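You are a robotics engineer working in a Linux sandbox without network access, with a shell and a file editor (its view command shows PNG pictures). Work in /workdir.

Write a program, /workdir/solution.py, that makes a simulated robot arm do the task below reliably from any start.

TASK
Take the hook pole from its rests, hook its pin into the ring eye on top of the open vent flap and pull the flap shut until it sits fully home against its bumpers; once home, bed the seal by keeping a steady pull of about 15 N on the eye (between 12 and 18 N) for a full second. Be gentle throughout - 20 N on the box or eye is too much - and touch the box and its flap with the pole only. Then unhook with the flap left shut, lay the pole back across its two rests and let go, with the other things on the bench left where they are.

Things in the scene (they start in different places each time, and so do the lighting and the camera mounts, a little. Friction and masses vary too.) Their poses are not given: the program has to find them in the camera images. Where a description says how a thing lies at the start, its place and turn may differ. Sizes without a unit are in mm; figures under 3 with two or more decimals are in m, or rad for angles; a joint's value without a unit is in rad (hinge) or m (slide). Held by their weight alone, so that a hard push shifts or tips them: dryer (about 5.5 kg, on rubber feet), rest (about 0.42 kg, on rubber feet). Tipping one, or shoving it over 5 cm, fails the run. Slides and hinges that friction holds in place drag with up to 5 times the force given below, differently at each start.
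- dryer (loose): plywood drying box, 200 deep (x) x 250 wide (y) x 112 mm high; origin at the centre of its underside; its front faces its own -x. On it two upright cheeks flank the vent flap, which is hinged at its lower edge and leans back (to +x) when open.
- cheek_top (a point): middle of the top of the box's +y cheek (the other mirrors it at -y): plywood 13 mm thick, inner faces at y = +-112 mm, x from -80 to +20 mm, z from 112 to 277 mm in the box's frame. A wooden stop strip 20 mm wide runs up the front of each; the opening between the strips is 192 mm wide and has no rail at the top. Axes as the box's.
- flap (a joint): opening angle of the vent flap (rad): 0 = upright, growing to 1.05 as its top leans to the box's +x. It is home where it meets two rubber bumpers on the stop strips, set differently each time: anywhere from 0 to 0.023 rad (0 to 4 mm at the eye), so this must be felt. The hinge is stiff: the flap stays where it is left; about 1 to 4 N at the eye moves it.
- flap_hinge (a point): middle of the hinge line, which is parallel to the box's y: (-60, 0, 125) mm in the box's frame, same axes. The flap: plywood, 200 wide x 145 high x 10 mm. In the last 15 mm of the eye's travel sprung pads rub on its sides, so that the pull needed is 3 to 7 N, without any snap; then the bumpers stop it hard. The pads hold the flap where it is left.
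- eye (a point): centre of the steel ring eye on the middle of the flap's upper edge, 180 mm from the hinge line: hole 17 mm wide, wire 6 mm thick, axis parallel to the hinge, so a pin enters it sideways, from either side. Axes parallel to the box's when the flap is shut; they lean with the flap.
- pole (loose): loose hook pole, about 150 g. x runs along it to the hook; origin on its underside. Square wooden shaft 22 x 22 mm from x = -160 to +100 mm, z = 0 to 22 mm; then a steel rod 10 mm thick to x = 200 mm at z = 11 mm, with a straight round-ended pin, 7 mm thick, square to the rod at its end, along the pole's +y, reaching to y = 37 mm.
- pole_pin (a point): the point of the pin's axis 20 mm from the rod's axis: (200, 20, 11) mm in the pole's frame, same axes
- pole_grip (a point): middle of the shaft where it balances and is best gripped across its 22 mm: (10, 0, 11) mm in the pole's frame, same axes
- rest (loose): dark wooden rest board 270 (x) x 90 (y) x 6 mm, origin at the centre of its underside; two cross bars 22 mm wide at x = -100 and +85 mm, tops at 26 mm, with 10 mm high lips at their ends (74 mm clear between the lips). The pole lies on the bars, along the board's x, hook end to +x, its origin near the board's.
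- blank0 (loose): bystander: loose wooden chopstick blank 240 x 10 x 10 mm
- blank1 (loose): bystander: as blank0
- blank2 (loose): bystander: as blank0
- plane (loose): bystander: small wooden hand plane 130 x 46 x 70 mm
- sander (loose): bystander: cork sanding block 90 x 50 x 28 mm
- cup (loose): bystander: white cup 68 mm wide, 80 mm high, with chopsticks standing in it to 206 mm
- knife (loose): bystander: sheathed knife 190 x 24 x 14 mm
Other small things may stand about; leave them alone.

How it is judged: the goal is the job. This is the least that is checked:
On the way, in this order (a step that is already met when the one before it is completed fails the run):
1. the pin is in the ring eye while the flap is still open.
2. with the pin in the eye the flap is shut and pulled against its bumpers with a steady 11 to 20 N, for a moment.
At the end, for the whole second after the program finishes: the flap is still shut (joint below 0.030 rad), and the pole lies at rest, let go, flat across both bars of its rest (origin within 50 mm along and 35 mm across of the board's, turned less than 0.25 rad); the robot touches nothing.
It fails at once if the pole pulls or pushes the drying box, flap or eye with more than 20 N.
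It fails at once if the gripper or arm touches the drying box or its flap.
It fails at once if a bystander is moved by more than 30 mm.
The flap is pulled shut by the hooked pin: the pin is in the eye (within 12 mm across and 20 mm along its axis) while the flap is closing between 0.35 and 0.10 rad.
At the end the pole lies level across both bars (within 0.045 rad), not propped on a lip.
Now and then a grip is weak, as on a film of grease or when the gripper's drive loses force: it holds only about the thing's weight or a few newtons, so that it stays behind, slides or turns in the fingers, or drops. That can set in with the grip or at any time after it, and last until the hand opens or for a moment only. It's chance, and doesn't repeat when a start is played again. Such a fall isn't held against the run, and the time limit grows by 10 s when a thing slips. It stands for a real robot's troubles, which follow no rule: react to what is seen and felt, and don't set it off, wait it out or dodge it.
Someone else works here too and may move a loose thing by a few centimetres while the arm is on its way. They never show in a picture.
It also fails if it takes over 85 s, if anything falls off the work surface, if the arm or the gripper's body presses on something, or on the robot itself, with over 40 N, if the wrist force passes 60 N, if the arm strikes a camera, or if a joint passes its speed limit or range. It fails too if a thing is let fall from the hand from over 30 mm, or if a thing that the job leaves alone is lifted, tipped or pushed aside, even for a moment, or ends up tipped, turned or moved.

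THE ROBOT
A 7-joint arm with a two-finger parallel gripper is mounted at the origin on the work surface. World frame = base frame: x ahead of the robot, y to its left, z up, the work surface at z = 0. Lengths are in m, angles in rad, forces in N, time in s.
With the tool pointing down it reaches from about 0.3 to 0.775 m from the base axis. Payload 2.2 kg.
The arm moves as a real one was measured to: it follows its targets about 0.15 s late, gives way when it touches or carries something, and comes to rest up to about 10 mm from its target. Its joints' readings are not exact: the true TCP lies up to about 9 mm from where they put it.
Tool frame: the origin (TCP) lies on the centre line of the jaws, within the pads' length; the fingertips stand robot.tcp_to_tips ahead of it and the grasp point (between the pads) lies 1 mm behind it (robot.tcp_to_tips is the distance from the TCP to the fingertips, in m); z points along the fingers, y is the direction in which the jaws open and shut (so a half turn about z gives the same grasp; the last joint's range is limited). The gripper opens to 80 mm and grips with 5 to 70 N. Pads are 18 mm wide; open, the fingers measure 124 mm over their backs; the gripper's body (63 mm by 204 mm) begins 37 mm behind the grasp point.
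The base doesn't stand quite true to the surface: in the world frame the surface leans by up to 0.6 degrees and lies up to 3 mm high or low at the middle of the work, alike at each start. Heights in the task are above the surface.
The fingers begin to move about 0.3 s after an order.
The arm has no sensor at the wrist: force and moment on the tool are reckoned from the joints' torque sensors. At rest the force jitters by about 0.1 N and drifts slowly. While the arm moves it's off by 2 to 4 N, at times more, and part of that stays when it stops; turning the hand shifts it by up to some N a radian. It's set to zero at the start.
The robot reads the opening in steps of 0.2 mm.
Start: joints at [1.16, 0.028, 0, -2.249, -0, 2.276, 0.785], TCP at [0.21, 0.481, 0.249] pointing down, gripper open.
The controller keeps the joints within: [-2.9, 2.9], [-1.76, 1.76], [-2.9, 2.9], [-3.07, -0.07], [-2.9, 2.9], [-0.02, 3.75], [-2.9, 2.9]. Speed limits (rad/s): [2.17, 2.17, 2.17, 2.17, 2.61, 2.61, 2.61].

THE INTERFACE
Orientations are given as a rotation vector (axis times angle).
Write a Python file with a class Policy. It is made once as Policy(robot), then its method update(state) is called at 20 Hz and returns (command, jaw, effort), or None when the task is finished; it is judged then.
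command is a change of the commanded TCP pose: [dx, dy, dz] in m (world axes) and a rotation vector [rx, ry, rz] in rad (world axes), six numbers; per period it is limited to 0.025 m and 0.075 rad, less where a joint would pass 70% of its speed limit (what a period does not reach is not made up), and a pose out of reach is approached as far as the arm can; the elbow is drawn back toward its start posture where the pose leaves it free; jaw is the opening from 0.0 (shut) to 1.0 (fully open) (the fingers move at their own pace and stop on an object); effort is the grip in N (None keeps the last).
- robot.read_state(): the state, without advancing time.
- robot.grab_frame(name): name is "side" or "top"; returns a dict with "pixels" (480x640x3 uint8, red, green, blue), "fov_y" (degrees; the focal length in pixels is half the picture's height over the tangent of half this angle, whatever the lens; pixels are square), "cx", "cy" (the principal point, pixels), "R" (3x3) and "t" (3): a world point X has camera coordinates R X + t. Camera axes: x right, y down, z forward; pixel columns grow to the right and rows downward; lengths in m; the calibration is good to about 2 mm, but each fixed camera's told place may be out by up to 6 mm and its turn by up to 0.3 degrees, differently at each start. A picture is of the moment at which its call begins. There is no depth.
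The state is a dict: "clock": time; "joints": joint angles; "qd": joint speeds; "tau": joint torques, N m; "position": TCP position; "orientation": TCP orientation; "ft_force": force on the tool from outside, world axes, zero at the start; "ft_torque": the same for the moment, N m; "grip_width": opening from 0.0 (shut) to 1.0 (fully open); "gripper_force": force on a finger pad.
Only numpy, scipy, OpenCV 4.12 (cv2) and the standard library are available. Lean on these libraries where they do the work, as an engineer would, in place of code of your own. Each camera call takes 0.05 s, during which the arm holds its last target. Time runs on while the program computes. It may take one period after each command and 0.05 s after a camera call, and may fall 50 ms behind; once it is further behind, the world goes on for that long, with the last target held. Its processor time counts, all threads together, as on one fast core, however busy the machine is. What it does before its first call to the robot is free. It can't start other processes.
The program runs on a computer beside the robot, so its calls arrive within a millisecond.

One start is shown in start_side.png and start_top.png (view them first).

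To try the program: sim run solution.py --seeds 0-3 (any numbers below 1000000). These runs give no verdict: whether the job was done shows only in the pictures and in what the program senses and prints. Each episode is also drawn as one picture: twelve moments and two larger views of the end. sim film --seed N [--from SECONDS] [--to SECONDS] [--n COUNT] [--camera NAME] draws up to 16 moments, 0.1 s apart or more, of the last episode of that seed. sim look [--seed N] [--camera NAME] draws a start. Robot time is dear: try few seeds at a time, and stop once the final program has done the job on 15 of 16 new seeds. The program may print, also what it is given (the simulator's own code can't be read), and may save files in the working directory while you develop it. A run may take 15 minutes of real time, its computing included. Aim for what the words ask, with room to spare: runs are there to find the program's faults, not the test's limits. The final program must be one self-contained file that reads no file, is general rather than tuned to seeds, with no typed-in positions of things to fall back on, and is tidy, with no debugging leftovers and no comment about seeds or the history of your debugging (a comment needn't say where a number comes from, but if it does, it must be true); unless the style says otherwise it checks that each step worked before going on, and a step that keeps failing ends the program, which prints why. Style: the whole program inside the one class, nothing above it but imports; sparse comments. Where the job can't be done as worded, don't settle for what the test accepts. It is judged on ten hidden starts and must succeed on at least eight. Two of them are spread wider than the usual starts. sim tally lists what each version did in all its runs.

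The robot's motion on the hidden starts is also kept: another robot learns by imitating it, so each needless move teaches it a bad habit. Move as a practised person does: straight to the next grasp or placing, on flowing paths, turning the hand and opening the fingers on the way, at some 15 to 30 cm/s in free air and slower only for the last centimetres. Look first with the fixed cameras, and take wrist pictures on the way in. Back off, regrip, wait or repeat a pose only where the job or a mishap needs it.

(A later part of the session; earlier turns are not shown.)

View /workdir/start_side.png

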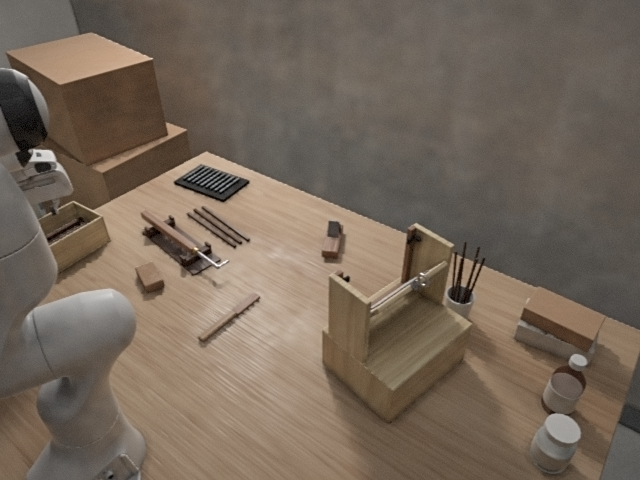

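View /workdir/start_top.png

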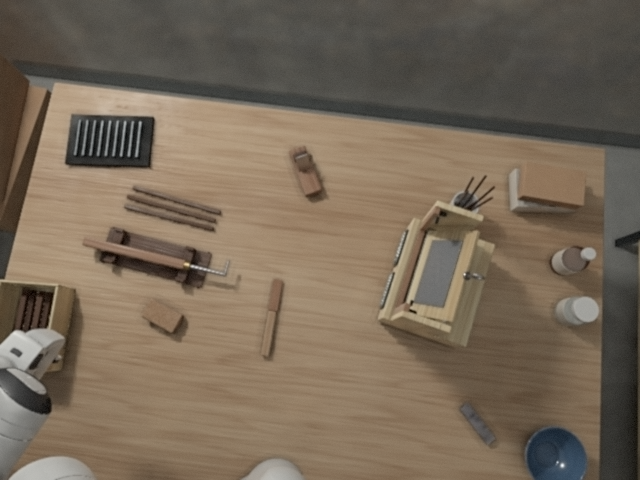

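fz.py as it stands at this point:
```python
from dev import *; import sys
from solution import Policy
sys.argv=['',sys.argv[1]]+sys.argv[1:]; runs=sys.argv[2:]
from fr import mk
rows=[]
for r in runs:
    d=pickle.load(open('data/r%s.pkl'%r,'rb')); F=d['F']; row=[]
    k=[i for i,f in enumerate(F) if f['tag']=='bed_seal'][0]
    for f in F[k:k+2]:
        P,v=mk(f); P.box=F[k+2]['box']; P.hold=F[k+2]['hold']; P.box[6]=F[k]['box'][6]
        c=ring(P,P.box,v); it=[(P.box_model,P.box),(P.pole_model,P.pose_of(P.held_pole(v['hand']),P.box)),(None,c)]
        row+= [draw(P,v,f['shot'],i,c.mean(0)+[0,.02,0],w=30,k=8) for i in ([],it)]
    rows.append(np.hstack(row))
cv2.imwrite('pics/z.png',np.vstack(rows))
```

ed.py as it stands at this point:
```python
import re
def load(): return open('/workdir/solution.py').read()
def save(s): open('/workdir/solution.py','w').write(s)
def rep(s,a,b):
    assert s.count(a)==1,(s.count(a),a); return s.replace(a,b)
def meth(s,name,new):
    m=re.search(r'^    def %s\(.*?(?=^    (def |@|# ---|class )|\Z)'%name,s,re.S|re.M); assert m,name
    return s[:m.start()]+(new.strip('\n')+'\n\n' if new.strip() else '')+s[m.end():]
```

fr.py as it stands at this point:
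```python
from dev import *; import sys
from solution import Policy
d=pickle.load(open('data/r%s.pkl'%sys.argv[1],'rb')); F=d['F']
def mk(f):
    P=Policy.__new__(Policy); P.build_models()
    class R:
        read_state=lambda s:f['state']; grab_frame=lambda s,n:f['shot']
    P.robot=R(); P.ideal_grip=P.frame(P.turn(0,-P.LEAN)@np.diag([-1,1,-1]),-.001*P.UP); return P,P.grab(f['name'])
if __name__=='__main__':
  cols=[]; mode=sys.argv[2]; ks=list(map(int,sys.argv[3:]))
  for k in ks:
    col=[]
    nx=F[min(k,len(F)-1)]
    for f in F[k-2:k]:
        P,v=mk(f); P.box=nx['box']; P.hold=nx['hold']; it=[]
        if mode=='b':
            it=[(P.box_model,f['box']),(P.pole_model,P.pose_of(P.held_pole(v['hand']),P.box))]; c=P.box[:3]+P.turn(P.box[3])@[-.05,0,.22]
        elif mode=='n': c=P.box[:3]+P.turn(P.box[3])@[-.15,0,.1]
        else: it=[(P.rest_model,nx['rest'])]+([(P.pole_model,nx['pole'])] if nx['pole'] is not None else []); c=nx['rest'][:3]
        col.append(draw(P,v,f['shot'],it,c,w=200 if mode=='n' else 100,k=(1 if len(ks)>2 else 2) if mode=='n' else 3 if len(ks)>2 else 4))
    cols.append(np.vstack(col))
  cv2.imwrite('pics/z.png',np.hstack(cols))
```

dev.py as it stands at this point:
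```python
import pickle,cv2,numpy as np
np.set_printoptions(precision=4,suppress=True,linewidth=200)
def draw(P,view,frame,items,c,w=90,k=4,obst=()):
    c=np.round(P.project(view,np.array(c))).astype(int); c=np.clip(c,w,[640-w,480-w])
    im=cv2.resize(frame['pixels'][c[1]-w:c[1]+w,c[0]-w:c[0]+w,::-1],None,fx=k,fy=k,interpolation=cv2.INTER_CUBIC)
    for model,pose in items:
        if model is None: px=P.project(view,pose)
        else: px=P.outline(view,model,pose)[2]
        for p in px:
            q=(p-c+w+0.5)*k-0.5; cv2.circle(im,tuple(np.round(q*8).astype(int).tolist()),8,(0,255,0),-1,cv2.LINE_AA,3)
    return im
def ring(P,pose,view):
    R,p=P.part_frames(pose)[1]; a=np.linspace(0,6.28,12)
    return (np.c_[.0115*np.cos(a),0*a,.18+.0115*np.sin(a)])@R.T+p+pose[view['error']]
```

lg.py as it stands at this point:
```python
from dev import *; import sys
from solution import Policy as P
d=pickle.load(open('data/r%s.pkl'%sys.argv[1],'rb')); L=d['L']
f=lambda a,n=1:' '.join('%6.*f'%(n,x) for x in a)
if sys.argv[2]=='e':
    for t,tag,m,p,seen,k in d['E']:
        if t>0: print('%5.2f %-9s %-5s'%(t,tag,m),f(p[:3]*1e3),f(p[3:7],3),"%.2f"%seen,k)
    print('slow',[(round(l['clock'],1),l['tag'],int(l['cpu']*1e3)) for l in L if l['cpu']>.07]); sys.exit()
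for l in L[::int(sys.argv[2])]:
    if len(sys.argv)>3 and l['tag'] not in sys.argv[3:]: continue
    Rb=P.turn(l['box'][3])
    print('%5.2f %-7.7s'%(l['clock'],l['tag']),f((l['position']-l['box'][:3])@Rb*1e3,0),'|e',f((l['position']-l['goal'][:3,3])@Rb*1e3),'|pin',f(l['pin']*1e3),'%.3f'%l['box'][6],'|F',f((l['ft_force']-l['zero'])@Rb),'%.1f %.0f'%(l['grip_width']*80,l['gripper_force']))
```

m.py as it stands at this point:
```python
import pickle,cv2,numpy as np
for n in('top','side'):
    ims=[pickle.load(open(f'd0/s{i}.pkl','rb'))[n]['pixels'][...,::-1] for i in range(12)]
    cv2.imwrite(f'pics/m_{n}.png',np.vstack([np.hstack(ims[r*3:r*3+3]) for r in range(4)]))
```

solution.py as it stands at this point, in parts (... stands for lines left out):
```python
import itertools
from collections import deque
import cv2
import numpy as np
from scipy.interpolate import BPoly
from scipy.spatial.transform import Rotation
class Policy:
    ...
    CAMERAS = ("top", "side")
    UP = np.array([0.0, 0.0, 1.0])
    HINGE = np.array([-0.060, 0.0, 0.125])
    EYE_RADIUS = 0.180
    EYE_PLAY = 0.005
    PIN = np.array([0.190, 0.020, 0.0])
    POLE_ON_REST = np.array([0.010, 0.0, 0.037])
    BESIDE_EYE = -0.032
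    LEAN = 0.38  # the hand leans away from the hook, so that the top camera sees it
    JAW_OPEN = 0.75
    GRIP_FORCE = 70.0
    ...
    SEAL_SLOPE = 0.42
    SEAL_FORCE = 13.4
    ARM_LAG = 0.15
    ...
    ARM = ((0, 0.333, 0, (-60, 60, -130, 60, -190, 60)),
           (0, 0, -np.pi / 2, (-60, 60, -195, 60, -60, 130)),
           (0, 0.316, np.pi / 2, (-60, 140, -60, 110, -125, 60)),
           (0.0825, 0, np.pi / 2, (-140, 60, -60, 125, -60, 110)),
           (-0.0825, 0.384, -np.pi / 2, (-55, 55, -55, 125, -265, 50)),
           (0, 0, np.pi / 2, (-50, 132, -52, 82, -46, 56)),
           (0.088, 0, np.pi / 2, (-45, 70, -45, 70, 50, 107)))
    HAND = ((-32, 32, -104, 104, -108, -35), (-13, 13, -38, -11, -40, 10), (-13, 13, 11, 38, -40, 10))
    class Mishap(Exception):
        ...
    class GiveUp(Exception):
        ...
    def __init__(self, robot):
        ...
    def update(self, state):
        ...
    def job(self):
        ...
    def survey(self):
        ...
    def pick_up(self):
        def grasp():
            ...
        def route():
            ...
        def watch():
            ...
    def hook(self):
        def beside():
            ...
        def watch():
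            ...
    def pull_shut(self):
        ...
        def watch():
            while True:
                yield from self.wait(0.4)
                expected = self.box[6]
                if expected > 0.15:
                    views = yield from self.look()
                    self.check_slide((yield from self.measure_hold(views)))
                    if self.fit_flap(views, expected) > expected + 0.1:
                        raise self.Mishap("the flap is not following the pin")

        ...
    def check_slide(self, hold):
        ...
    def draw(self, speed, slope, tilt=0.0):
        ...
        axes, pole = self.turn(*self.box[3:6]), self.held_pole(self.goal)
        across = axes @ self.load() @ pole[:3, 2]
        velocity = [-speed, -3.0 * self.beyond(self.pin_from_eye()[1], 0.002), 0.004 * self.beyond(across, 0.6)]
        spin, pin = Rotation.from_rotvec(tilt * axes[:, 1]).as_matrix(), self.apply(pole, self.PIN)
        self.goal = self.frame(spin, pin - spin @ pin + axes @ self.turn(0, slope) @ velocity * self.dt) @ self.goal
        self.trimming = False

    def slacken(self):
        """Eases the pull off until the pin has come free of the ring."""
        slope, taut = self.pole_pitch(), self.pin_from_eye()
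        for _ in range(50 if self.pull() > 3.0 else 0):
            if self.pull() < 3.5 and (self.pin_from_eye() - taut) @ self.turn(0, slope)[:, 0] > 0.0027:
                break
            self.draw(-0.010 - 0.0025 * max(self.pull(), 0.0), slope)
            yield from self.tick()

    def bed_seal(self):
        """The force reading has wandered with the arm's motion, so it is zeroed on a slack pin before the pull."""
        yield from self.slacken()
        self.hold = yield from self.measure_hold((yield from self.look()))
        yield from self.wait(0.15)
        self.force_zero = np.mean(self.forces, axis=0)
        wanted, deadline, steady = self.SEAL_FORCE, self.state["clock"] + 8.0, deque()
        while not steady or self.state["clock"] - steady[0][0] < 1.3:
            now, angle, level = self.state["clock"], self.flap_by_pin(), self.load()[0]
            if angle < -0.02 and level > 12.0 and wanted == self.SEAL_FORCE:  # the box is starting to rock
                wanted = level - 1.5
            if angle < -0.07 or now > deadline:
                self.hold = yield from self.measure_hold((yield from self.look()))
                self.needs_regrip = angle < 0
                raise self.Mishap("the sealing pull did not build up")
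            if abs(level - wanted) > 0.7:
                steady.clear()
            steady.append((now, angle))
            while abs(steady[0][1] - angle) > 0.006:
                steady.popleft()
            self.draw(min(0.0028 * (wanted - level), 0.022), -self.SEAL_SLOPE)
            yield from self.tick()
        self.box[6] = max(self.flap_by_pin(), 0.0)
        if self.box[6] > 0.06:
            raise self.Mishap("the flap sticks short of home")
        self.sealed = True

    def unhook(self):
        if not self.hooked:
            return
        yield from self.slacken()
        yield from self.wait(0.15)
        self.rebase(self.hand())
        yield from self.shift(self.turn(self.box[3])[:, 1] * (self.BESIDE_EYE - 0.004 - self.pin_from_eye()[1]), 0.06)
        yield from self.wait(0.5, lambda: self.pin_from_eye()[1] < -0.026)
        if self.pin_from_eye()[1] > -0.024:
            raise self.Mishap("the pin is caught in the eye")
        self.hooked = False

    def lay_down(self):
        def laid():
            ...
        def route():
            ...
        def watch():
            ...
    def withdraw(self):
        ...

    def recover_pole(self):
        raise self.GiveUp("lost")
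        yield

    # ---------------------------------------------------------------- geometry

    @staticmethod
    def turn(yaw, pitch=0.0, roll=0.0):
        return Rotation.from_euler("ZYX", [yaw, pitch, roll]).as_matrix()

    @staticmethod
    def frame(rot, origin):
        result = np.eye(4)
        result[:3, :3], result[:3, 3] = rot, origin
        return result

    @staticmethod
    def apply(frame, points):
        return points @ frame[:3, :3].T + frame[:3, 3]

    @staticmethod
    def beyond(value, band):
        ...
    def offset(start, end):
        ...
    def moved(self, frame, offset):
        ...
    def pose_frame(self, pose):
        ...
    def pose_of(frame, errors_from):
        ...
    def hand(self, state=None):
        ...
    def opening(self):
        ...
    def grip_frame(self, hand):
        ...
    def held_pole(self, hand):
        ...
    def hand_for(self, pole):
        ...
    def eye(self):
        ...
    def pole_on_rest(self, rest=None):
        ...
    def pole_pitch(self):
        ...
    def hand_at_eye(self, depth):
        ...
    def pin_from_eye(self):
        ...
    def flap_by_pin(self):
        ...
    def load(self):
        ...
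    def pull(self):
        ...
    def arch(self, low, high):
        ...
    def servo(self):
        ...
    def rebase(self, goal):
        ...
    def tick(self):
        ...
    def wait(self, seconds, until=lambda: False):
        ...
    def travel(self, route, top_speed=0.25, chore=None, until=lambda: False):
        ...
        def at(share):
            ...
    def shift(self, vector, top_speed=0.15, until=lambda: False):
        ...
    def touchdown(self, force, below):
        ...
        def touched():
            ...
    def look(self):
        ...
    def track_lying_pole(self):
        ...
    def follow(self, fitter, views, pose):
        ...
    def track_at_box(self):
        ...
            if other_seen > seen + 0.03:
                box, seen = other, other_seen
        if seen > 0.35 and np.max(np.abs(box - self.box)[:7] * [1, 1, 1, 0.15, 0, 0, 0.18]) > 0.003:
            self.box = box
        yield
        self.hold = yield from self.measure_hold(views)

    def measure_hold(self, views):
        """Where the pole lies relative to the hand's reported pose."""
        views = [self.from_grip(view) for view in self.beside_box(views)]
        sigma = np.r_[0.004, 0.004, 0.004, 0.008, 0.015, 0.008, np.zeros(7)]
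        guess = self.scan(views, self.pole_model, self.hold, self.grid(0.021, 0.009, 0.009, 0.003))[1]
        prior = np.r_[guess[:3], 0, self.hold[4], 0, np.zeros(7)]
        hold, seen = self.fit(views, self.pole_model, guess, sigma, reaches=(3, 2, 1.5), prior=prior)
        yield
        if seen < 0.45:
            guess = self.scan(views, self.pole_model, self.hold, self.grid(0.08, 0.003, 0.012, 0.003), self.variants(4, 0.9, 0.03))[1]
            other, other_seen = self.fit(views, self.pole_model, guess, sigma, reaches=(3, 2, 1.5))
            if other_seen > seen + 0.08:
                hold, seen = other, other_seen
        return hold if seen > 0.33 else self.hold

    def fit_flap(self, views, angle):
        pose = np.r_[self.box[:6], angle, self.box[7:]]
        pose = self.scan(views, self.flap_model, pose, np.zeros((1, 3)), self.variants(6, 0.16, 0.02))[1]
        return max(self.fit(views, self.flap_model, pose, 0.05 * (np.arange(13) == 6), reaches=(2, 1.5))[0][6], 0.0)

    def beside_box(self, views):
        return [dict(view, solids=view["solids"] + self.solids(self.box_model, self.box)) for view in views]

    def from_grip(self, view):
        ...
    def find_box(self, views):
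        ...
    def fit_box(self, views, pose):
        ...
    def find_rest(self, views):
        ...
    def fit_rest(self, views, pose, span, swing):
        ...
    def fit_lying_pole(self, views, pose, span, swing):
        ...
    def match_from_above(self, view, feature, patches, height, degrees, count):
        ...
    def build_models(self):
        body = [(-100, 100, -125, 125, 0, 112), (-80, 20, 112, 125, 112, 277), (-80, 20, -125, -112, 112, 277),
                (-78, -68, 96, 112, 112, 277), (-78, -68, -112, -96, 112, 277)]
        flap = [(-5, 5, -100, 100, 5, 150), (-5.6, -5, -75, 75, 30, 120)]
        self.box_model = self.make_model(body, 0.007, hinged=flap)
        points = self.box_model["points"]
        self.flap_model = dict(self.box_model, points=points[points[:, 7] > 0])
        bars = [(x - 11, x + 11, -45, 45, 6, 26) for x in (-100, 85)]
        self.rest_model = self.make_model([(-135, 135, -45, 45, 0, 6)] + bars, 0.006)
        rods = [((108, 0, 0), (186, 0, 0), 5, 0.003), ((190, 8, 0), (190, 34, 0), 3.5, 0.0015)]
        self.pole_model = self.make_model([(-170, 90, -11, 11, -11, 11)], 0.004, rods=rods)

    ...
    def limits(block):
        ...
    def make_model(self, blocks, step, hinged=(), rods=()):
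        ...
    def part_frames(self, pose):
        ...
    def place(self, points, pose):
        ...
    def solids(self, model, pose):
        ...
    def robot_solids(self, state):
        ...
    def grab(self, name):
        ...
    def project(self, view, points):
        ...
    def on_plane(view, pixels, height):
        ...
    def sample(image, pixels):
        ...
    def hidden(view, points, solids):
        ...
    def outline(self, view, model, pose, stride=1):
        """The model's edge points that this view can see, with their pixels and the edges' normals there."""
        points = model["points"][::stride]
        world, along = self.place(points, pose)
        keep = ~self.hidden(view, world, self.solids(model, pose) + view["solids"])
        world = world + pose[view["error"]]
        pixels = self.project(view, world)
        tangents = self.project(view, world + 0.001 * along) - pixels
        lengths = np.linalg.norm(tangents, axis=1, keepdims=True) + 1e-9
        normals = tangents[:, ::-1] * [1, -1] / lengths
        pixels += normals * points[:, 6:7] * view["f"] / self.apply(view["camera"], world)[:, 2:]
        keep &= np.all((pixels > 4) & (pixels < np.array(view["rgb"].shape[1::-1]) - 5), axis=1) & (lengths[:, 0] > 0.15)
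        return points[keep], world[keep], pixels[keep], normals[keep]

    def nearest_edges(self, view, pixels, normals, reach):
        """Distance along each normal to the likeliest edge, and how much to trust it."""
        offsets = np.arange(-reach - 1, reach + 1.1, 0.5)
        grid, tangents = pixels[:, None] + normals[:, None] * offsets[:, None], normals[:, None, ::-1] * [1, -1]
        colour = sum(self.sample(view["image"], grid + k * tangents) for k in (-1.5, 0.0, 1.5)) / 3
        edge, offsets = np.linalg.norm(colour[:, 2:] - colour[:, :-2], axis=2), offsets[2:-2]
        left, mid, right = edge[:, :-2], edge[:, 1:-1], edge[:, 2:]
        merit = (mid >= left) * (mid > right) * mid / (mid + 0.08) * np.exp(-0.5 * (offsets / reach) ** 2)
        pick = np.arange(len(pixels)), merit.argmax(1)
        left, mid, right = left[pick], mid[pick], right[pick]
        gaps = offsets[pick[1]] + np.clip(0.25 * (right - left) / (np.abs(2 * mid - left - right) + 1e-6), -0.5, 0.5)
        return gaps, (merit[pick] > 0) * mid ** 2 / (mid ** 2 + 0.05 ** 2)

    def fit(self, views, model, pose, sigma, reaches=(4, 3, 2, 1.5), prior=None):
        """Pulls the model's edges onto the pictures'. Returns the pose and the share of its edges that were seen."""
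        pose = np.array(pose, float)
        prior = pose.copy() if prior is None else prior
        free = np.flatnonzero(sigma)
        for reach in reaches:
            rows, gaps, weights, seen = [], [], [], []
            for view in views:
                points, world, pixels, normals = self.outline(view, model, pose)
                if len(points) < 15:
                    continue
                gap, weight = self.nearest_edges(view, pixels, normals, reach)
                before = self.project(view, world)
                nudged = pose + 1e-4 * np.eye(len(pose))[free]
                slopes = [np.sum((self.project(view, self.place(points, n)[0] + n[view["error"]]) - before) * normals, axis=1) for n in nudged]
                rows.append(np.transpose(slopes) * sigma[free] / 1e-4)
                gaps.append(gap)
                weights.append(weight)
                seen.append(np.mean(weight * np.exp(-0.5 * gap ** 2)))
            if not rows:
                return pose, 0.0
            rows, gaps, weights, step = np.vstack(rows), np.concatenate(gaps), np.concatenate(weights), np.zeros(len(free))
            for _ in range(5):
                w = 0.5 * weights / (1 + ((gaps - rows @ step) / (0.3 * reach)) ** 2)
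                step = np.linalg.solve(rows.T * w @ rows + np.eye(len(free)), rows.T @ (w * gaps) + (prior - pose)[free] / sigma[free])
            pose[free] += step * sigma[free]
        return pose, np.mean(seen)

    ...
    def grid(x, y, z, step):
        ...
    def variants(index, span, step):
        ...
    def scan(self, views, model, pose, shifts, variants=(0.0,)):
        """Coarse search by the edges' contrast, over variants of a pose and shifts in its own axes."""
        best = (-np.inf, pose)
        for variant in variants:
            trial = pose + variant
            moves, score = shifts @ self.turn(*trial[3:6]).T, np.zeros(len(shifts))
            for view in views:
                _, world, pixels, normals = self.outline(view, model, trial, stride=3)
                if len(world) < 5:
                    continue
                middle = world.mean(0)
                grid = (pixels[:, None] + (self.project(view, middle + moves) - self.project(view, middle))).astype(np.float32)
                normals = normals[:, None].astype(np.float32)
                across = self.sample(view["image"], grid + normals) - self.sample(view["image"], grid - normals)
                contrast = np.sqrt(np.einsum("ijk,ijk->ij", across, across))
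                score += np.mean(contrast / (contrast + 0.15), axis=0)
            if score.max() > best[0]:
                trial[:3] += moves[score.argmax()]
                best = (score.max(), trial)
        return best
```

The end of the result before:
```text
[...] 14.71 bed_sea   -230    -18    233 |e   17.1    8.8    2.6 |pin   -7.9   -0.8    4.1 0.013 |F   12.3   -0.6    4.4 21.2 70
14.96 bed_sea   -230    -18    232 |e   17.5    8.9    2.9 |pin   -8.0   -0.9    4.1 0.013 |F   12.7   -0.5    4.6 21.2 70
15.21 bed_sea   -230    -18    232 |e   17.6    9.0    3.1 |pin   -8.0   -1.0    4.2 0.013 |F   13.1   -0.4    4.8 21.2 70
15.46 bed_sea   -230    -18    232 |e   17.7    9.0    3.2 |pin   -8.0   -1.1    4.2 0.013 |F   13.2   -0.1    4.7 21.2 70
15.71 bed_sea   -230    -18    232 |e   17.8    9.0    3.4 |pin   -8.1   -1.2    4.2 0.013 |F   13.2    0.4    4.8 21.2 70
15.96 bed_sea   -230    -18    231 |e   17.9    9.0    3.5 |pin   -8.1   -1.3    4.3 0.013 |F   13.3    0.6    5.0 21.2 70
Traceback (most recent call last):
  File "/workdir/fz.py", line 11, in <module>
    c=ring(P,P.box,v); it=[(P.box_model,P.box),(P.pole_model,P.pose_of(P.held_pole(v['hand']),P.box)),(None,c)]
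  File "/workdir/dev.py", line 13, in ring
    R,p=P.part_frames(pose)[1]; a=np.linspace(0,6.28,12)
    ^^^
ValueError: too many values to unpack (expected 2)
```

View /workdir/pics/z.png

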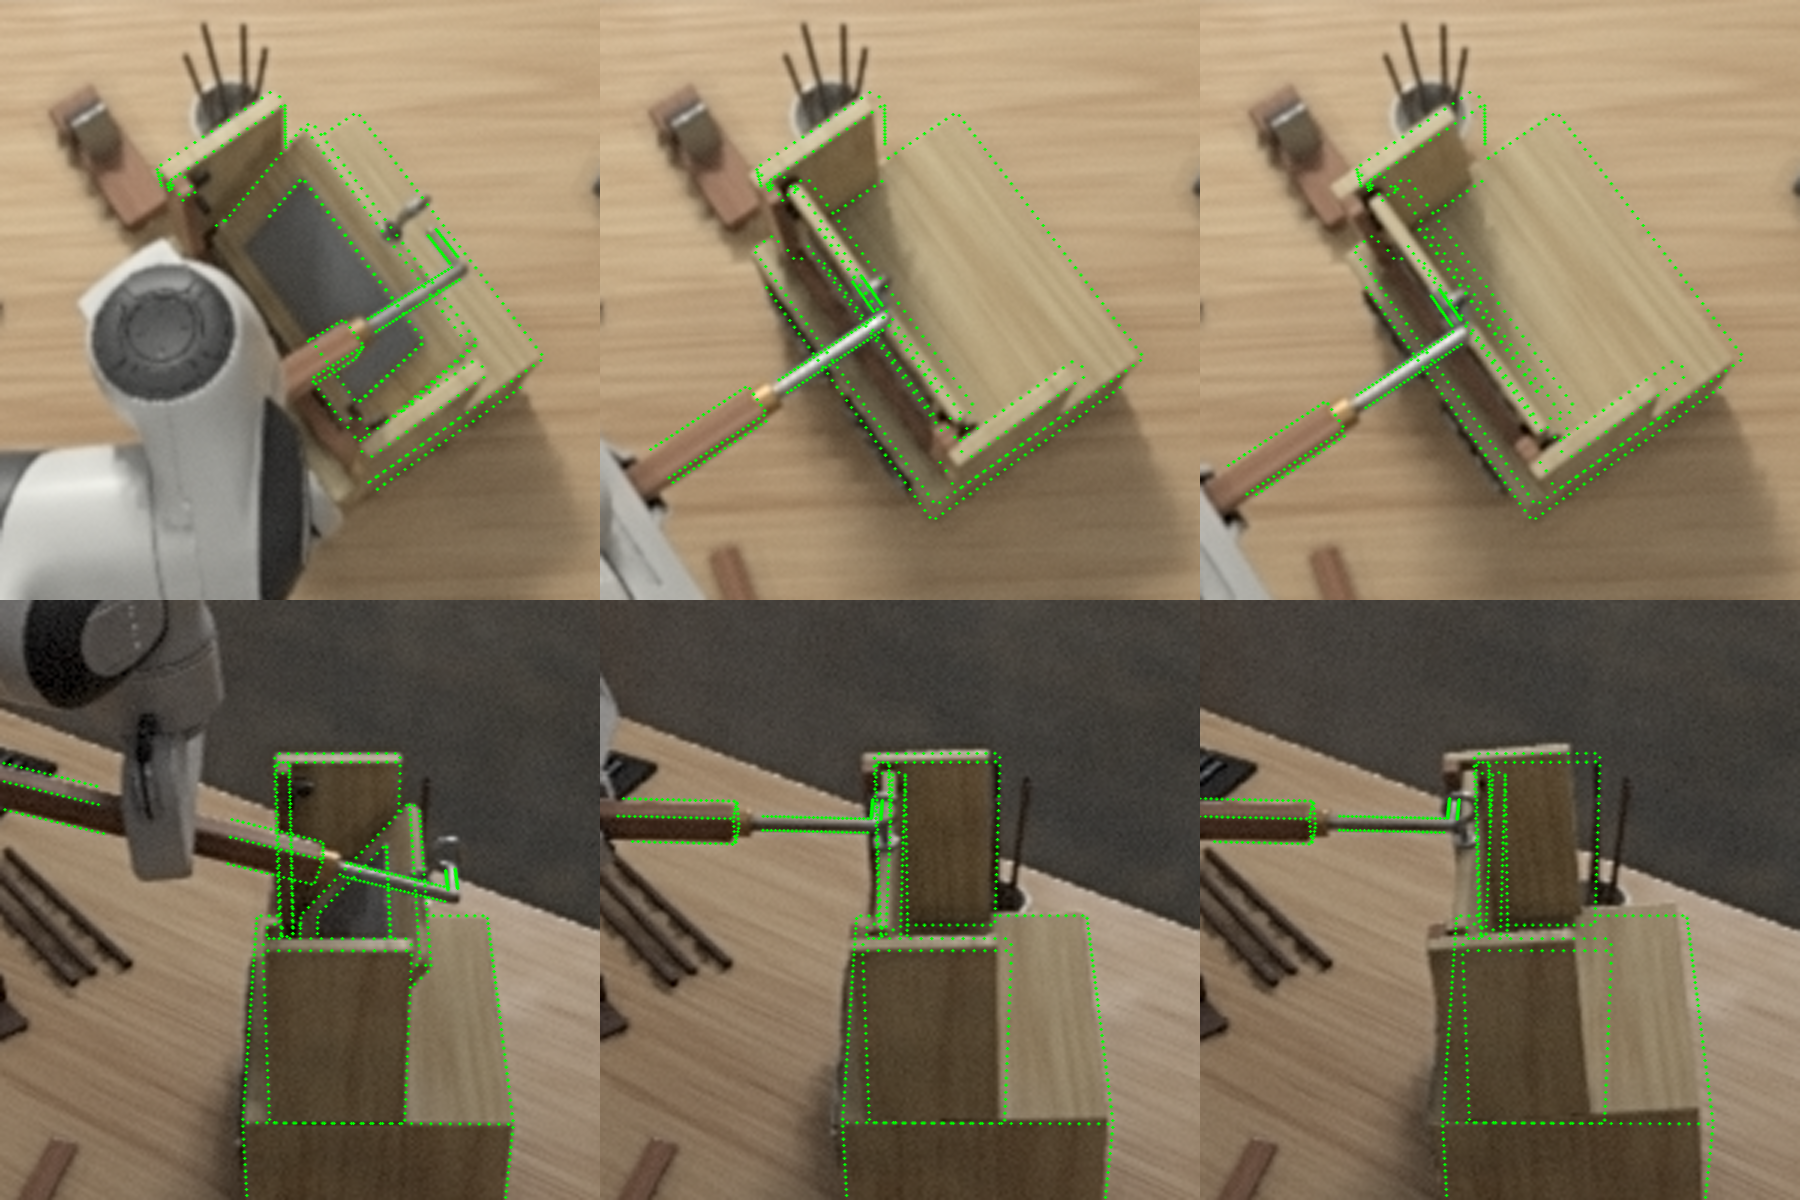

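```bash
cd /workdir; sed -i 's/R,p=P.part_frames(pose)\[1\];/T=P.part_frames(pose)[1]; R,p=T[:3,:3],T[:3,3];/' dev.py; python3 fz.py 98988 4910 8602
```

View /workdir/pics/z.png

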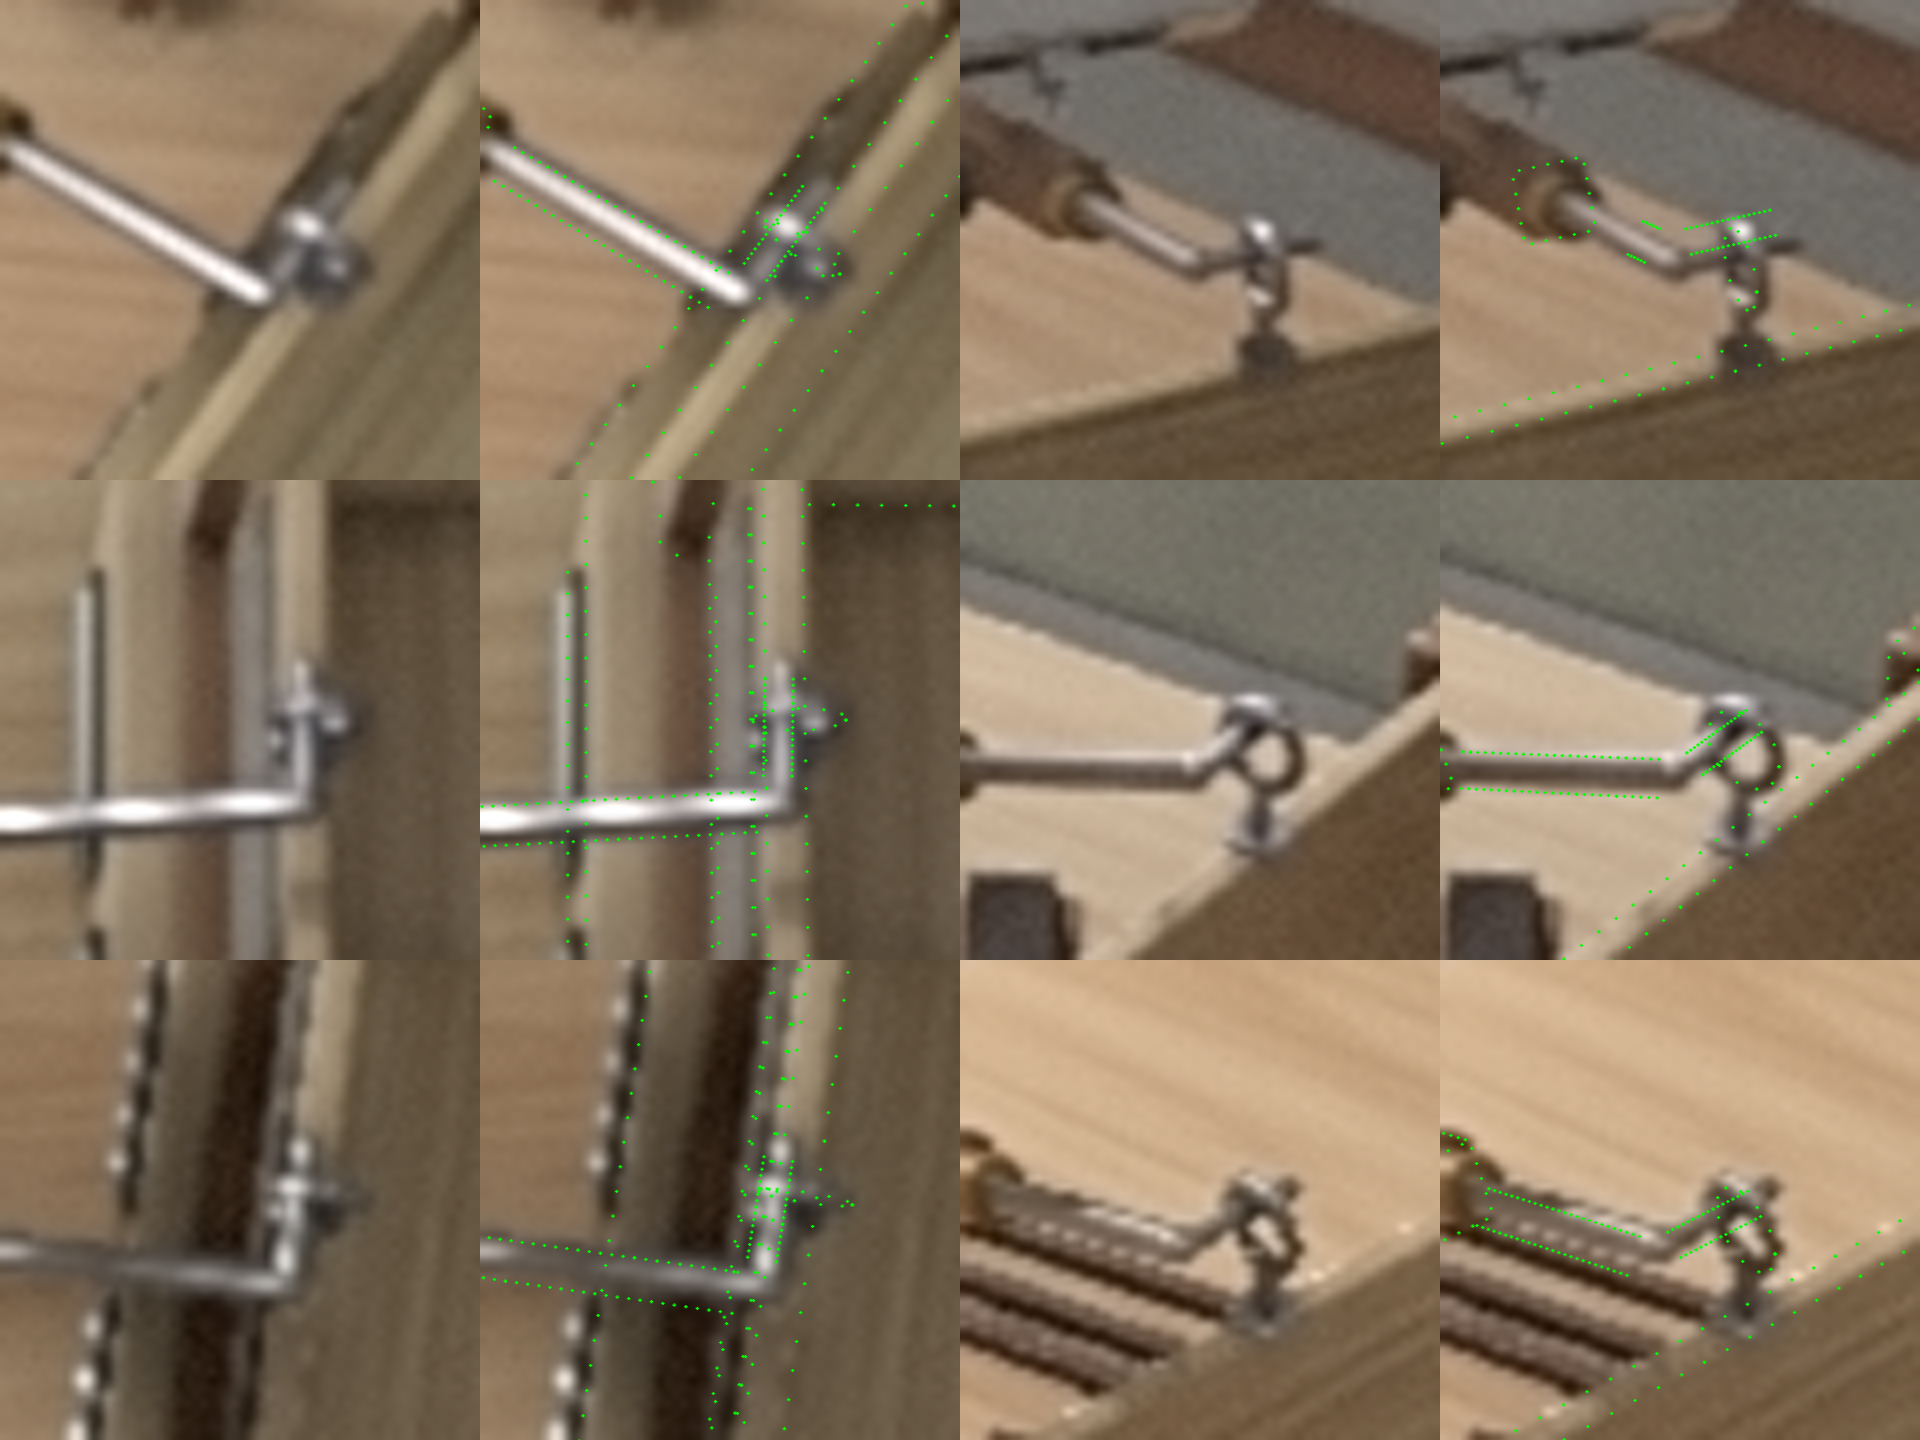

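```bash
cd /workdir; python3 - <<'E'
from ed import *
s=load()
s=meth(s,'slacken','''
    def slacken(self):
        """Eases the pull off and moves the pin towards the middle of the ring until it is free."""
        if self.pull() < 3.0:
            return
        axes, taut = self.turn(*self.box[3:6]), self.pin_from_eye()
        way = self.turn(0, np.clip(np.arctan2(-self.load()[2], self.load()[0]), -0.4, 0.4) / 2 + np.clip(taut[2] / 0.010, -0.3, 0.3))
        free = self.EYE_PLAY * 0.55 + 0.00012 * self.pull()
        self.trimming = False
        for _ in range(50):
            along, depth, across = (self.pin_from_eye() - taut) @ way
            if self.pull() < 3.5 and along > free:
                break
            velocity = [0.011 + 0.003 * max(self.pull(), 0.0), -3.0 * depth, -4.0 * across]
            self.goal = self.moved(self.goal, np.r_[axes @ way @ velocity * self.dt, 0, 0, 0])
            yield from self.tick()
''')
s=rep(s,"""        yield from self.slacken()
        self.hold = yield from self.measure_hold((yield from self.look()))
        yield from self.wait(0.15)
""","""        self.hold = yield from self.measure_hold((yield from self.look()))
        yield from self.slacken()
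        yield from self.wait(0.35)
""")
s=rep(s,"(lengths[:, 0] > 0.15)","(lengths[:, 0] > np.where(points[:, 6], 0.05, 0.12))")
s=rep(s,"def nearest_edges(self, view, pixels, normals, reach):","def nearest_edges(self, view, points, pixels, normals, reach):")
s=rep(s,"self.nearest_edges(view, pixels,","self.nearest_edges(view, points, pixels,")
s=rep(s,"for k in (-1.5, 0.0, 1.5)) / 3","for k in (-1.5, 0.0, 1.5)) * self.emphasis(points) / 3")
s=rep(s,"_, world, pixels, normals = self.outline(view, model, trial","points, world, pixels, normals = self.outline(view, model, trial")
s=rep(s,"""                contrast = np.sqrt(np.einsum("ijk,ijk->ij", across, across))""","""                contrast = np.sqrt((across * across) @ self.emphasis(points).transpose(0, 2, 1) ** 2)[..., 0]""")
s=rep(s,"    def nearest_edges(",'''    @staticmethod
    def emphasis(points):
        """Weights of brightness and colour: on steel, highlights make stronger edges than the outline does."""
        return np.where(points[:, 6, None, None], np.float32([0.3, 1.3, 1.3]), np.float32(1))

    def nearest_edges(''')
s=rep(s,"rods = [((108","rods = [((93, 0, 0), (102, 0, 0), 9, 0.003), ((108")
s=meth(s,'measure_hold','''
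    def measure_hold(self, views):
        """Where the pole lies relative to the hand's reported pose; a poor fit starts a search for a slip."""
        views = [self.from_grip(view) for view in self.beside_box(views)]
        sigma = np.r_[0.005, 0.005, 0.005, 0.008, 0.02, 0.008, np.zeros(7)]
        prior = np.r_[self.hold[:3], 0, self.hold[4], 0, np.zeros(7)]
        fits = []
        for pitched in self.variants(4, 0.03, 0.03):
            guess = self.scan(views, self.pole_model, prior + pitched, self.grid(0.015, 0.008, 0.008, 0.0025))[1]
            fits.append(self.fit(views, self.pole_model, guess, sigma, reaches=(2, 1.5, 1.5), prior=np.r_[guess[:3], prior[3:]]))
            yield
        hold, seen = max(fits, key=lambda f: f[1])
        if seen < 0.5:
            guess = self.scan(views, self.pole_model, prior, self.grid(0.08, 0.003, 0.012, 0.003), self.variants(4, 0.9, 0.03))[1]
            other, other_seen = self.fit(views, self.pole_model, guess, sigma, reaches=(3, 2, 1.5))
            if other_seen > seen + 0.08:
                hold, seen = other, other_seen
        return hold if seen > 0.35 else self.hold
''')
save(s)
E
cat > eh.py <<'E'
from dev import *; import sys,time
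from solution import Policy
runs=sys.argv[2:]; tag=sys.argv[1]; sys.argv=['',runs[0]]
from fr import mk
rows=[]
def run(g):
    try:
        while 1: next(g)
    except StopIteration as e: return e.value
for r in runs:
    d=pickle.load(open('data/r%s.pkl'%r,'rb')); F=d['F']; row=[]
    ks=[i for i,f in enumerate(F) if f['tag']==tag and f['name']=='top']
    if not ks: continue
    k=ks[-1]; (P,v),(_,v2)=mk(F[k]),mk(F[k+1]); P.box=F[k]['box']; P.state=F[k]['state']; res=[]; rng=np.random.default_rng(0)
    for t in range(5):
        P.hold=F[k]['hold']+(t>0)*np.r_[rng.uniform(-.004,.004,3),0,rng.uniform(-.02,.02),np.zeros(8)]; t0=time.process_time()
        P.hold=run(P.measure_hold([v,v2])); res.append(P.pin_from_eye()*1e3)
        if t==0: h=P.hold
    P.hold=h; print(r,np.round(res[0],1),'spread',np.round(np.ptp(res,axis=0),1),np.round(h[:6]*1e3,1),'%.0f ms'%(1e3*(time.process_time()-t0)))
    for f,w in zip(F[k:k+2],(v,v2)):
        c=ring(P,P.box,w); it=[(P.pole_model,P.pose_of(P.held_pole(w['hand']),P.box)),(None,c)]
        row.append(draw(P,w,f['shot'],it,c.mean(0)+[0,.04,0],w=40,k=6))
    rows.append(np.hstack(row))
if len(rows)%2: rows.append(rows[0]*0)
cv2.imwrite('pics/z.png',np.vstack([np.hstack(rows[i:i+2]) for i in range(0,len(rows),2)]))
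E
export OMP_NUM_THREADS=1 OPENBLAS_NUM_THREADS=1; python3 eh.py hook 98988 4910 8602 54464 53733 28913; python3 eh.py bed_seal 98988 4910 8602 54464
```

View /workdir/pics/z.png

```text
98988 [  2.3 -35.2   4.1] spread [0.3 0.9 4.1] [ -2.   -5.9  -1.4  -2.5 -10.6   1.3] 33 ms
4910 [ -0.4 -34.3   2.2] spread [0.  0.2 0.4] [-2.1 -1.3  0.3  6.3  4.4  1.6] 35 ms
8602 [  2.3 -31.9   3.4] spread [0.1 0.2 0.5] [-2.4  1.2  0.5  9.4  8.2  1.9] 34 ms
54464 [ -0.8 -30.9   2.2] spread [1.3 0.8 2.2] [ -8.2  -2.1   0.2   4.8 -14.5   1.5] 34 ms
53733 [ -1.7 -35.   -0.1] spread [0.2 0.  0.5] [0.3 0.  3.1 9.7 7.1 0.5] 31 ms
28913 [ -1.6 -28.4  -3.3] spread [0.3 0.2 0.3] [-4.5  2.8  1.3 -2.2 28.2 -0.4] 35 ms
98988 [-4.7  2.3  3. ] spread [2.6 0.5 0.8] [-9.6 -4.4 -4.8  2.4 14.3  0.4] 32 ms
4910 [-5.4 -3.1  1.8] spread [7.5 0.3 4.7] [-5.3 -0.5  2.2 -1.9  7.7 -0.8] 33 ms
8602 [-7.7 -2.9  4.7] spread [0.2 0.1 0.7] [-6.   0.8  1.3  6.3 -2.3  1.6] 34 ms
54464 [-4.3 -1.8  4.4] spread [0.1 0.1 1.1] [-8.8 -2.1  3.2  1.   4.3  1.2] 35 ms
```

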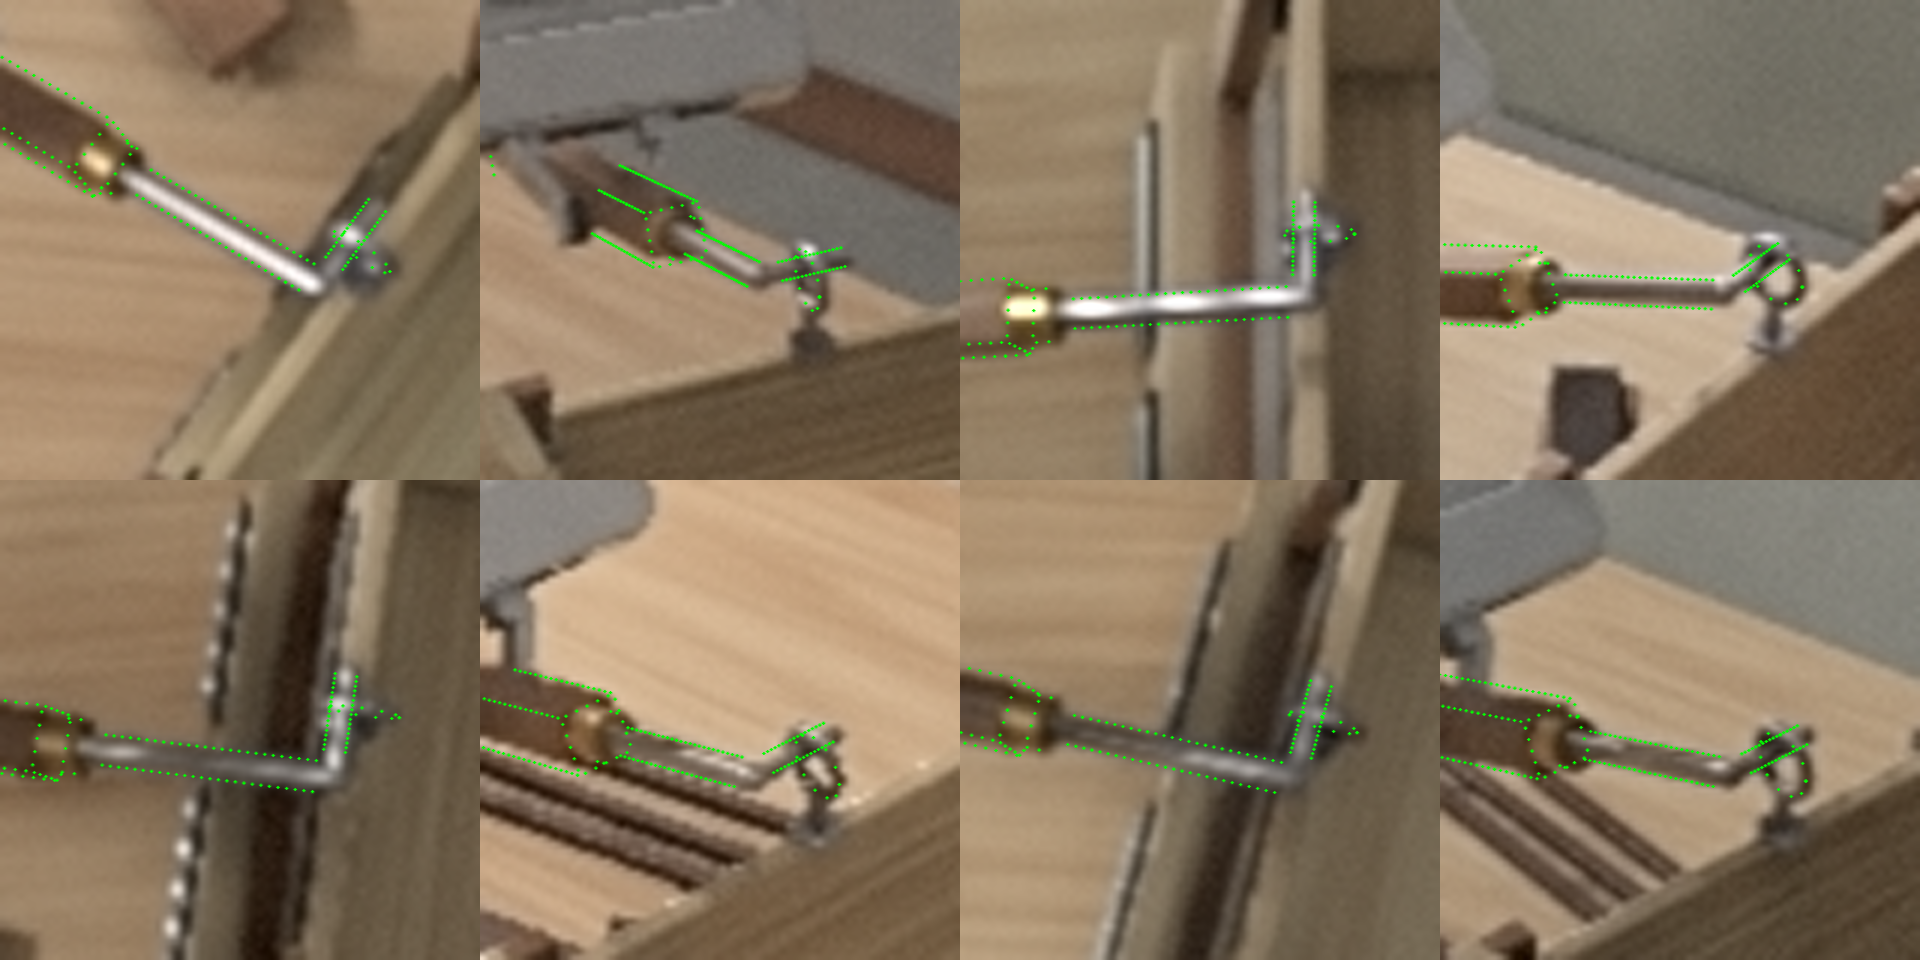

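```bash
cd /workdir; cat > t7.py <<'E'
from dev import *; import sys
sys.argv=['','4910']
from fr import mk
out=[]
for i in range(12):
    d=pickle.load(open(f'd0/s{i}.pkl','rb'))
    (P,v),(_,v2)=[mk(dict(name=n,shot=d[n],state=d['state'])) for n in('top','side')]
    pose,q=P.find_box([v,v2]); T=P.part_frames(pose)[1]; a=np.linspace(0,6.28,36)[:-1]; r=[]
    for w in (v,v2):
        rgb=w['rgb']; g=((rgb[...,0]-rgb[...,2])/(rgb.sum(2)+10)).astype(np.float32)
        pts=np.r_[np.c_[.0115*np.cos(a),0*a,.18+.0115*np.sin(a)]]
        px=P.project(w,P.apply(T,pts)+pose[w['error']]); S=P.grid(3,3,0,.25)[:,:2]
        sc=P.sample(g,px[:,None]+S)[...,0].mean(0); r+=list(S[sc.argmin()])
    print(i,np.round(pose[[3,6]],2),round(q,2),r); out.append(r)
print(np.median(out,0))
E
python3 t7.py | sed 's/np.float64//g'
```

```text
0 [4.6  0.84] 0.65 [(-3.0), (-0.25), (-1.25), (-2.0)]
1 [5.29 0.66] 0.63 [(-3.0), (1.0), (3.0), (-1.25)]
2 [4.46 0.77] 0.69 [(-3.0), (-0.75), (-3.0), (-3.0)]
3 [4.45 0.6 ] 0.63 [(-2.75), (-0.75), (-0.75), (-2.25)]
4 [4.19 0.78] 0.63 [(-3.0), (-1.5), (-0.75), (-1.75)]
5 [4.6  0.57] 0.63 [(-2.0), (-0.75), (-1.0), (-0.75)]
6 [4.53 0.91] 0.65 [(-3.0), (-0.5), (-1.0), (-1.5)]
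7 [4.32 0.67] 0.6 [(-3.0), (-1.5), (-2.0), (-2.0)]
8 [4.83 0.86] 0.67 [(-3.0), (0.5), (-3.0), (-2.0)]
9 [4.58 0.81] 0.63 [(-3.0), (-0.75), (-1.75), (-2.25)]
10 [4.57 0.74] 0.6 [(-3.0), (-0.75), (-2.0), (-2.25)]
11 [4.02 0.62] 0.56 [(-3.0), (-2.25), (-0.5), (-2.0)]
[-3.    -0.75  -1.125 -2.   ]
```

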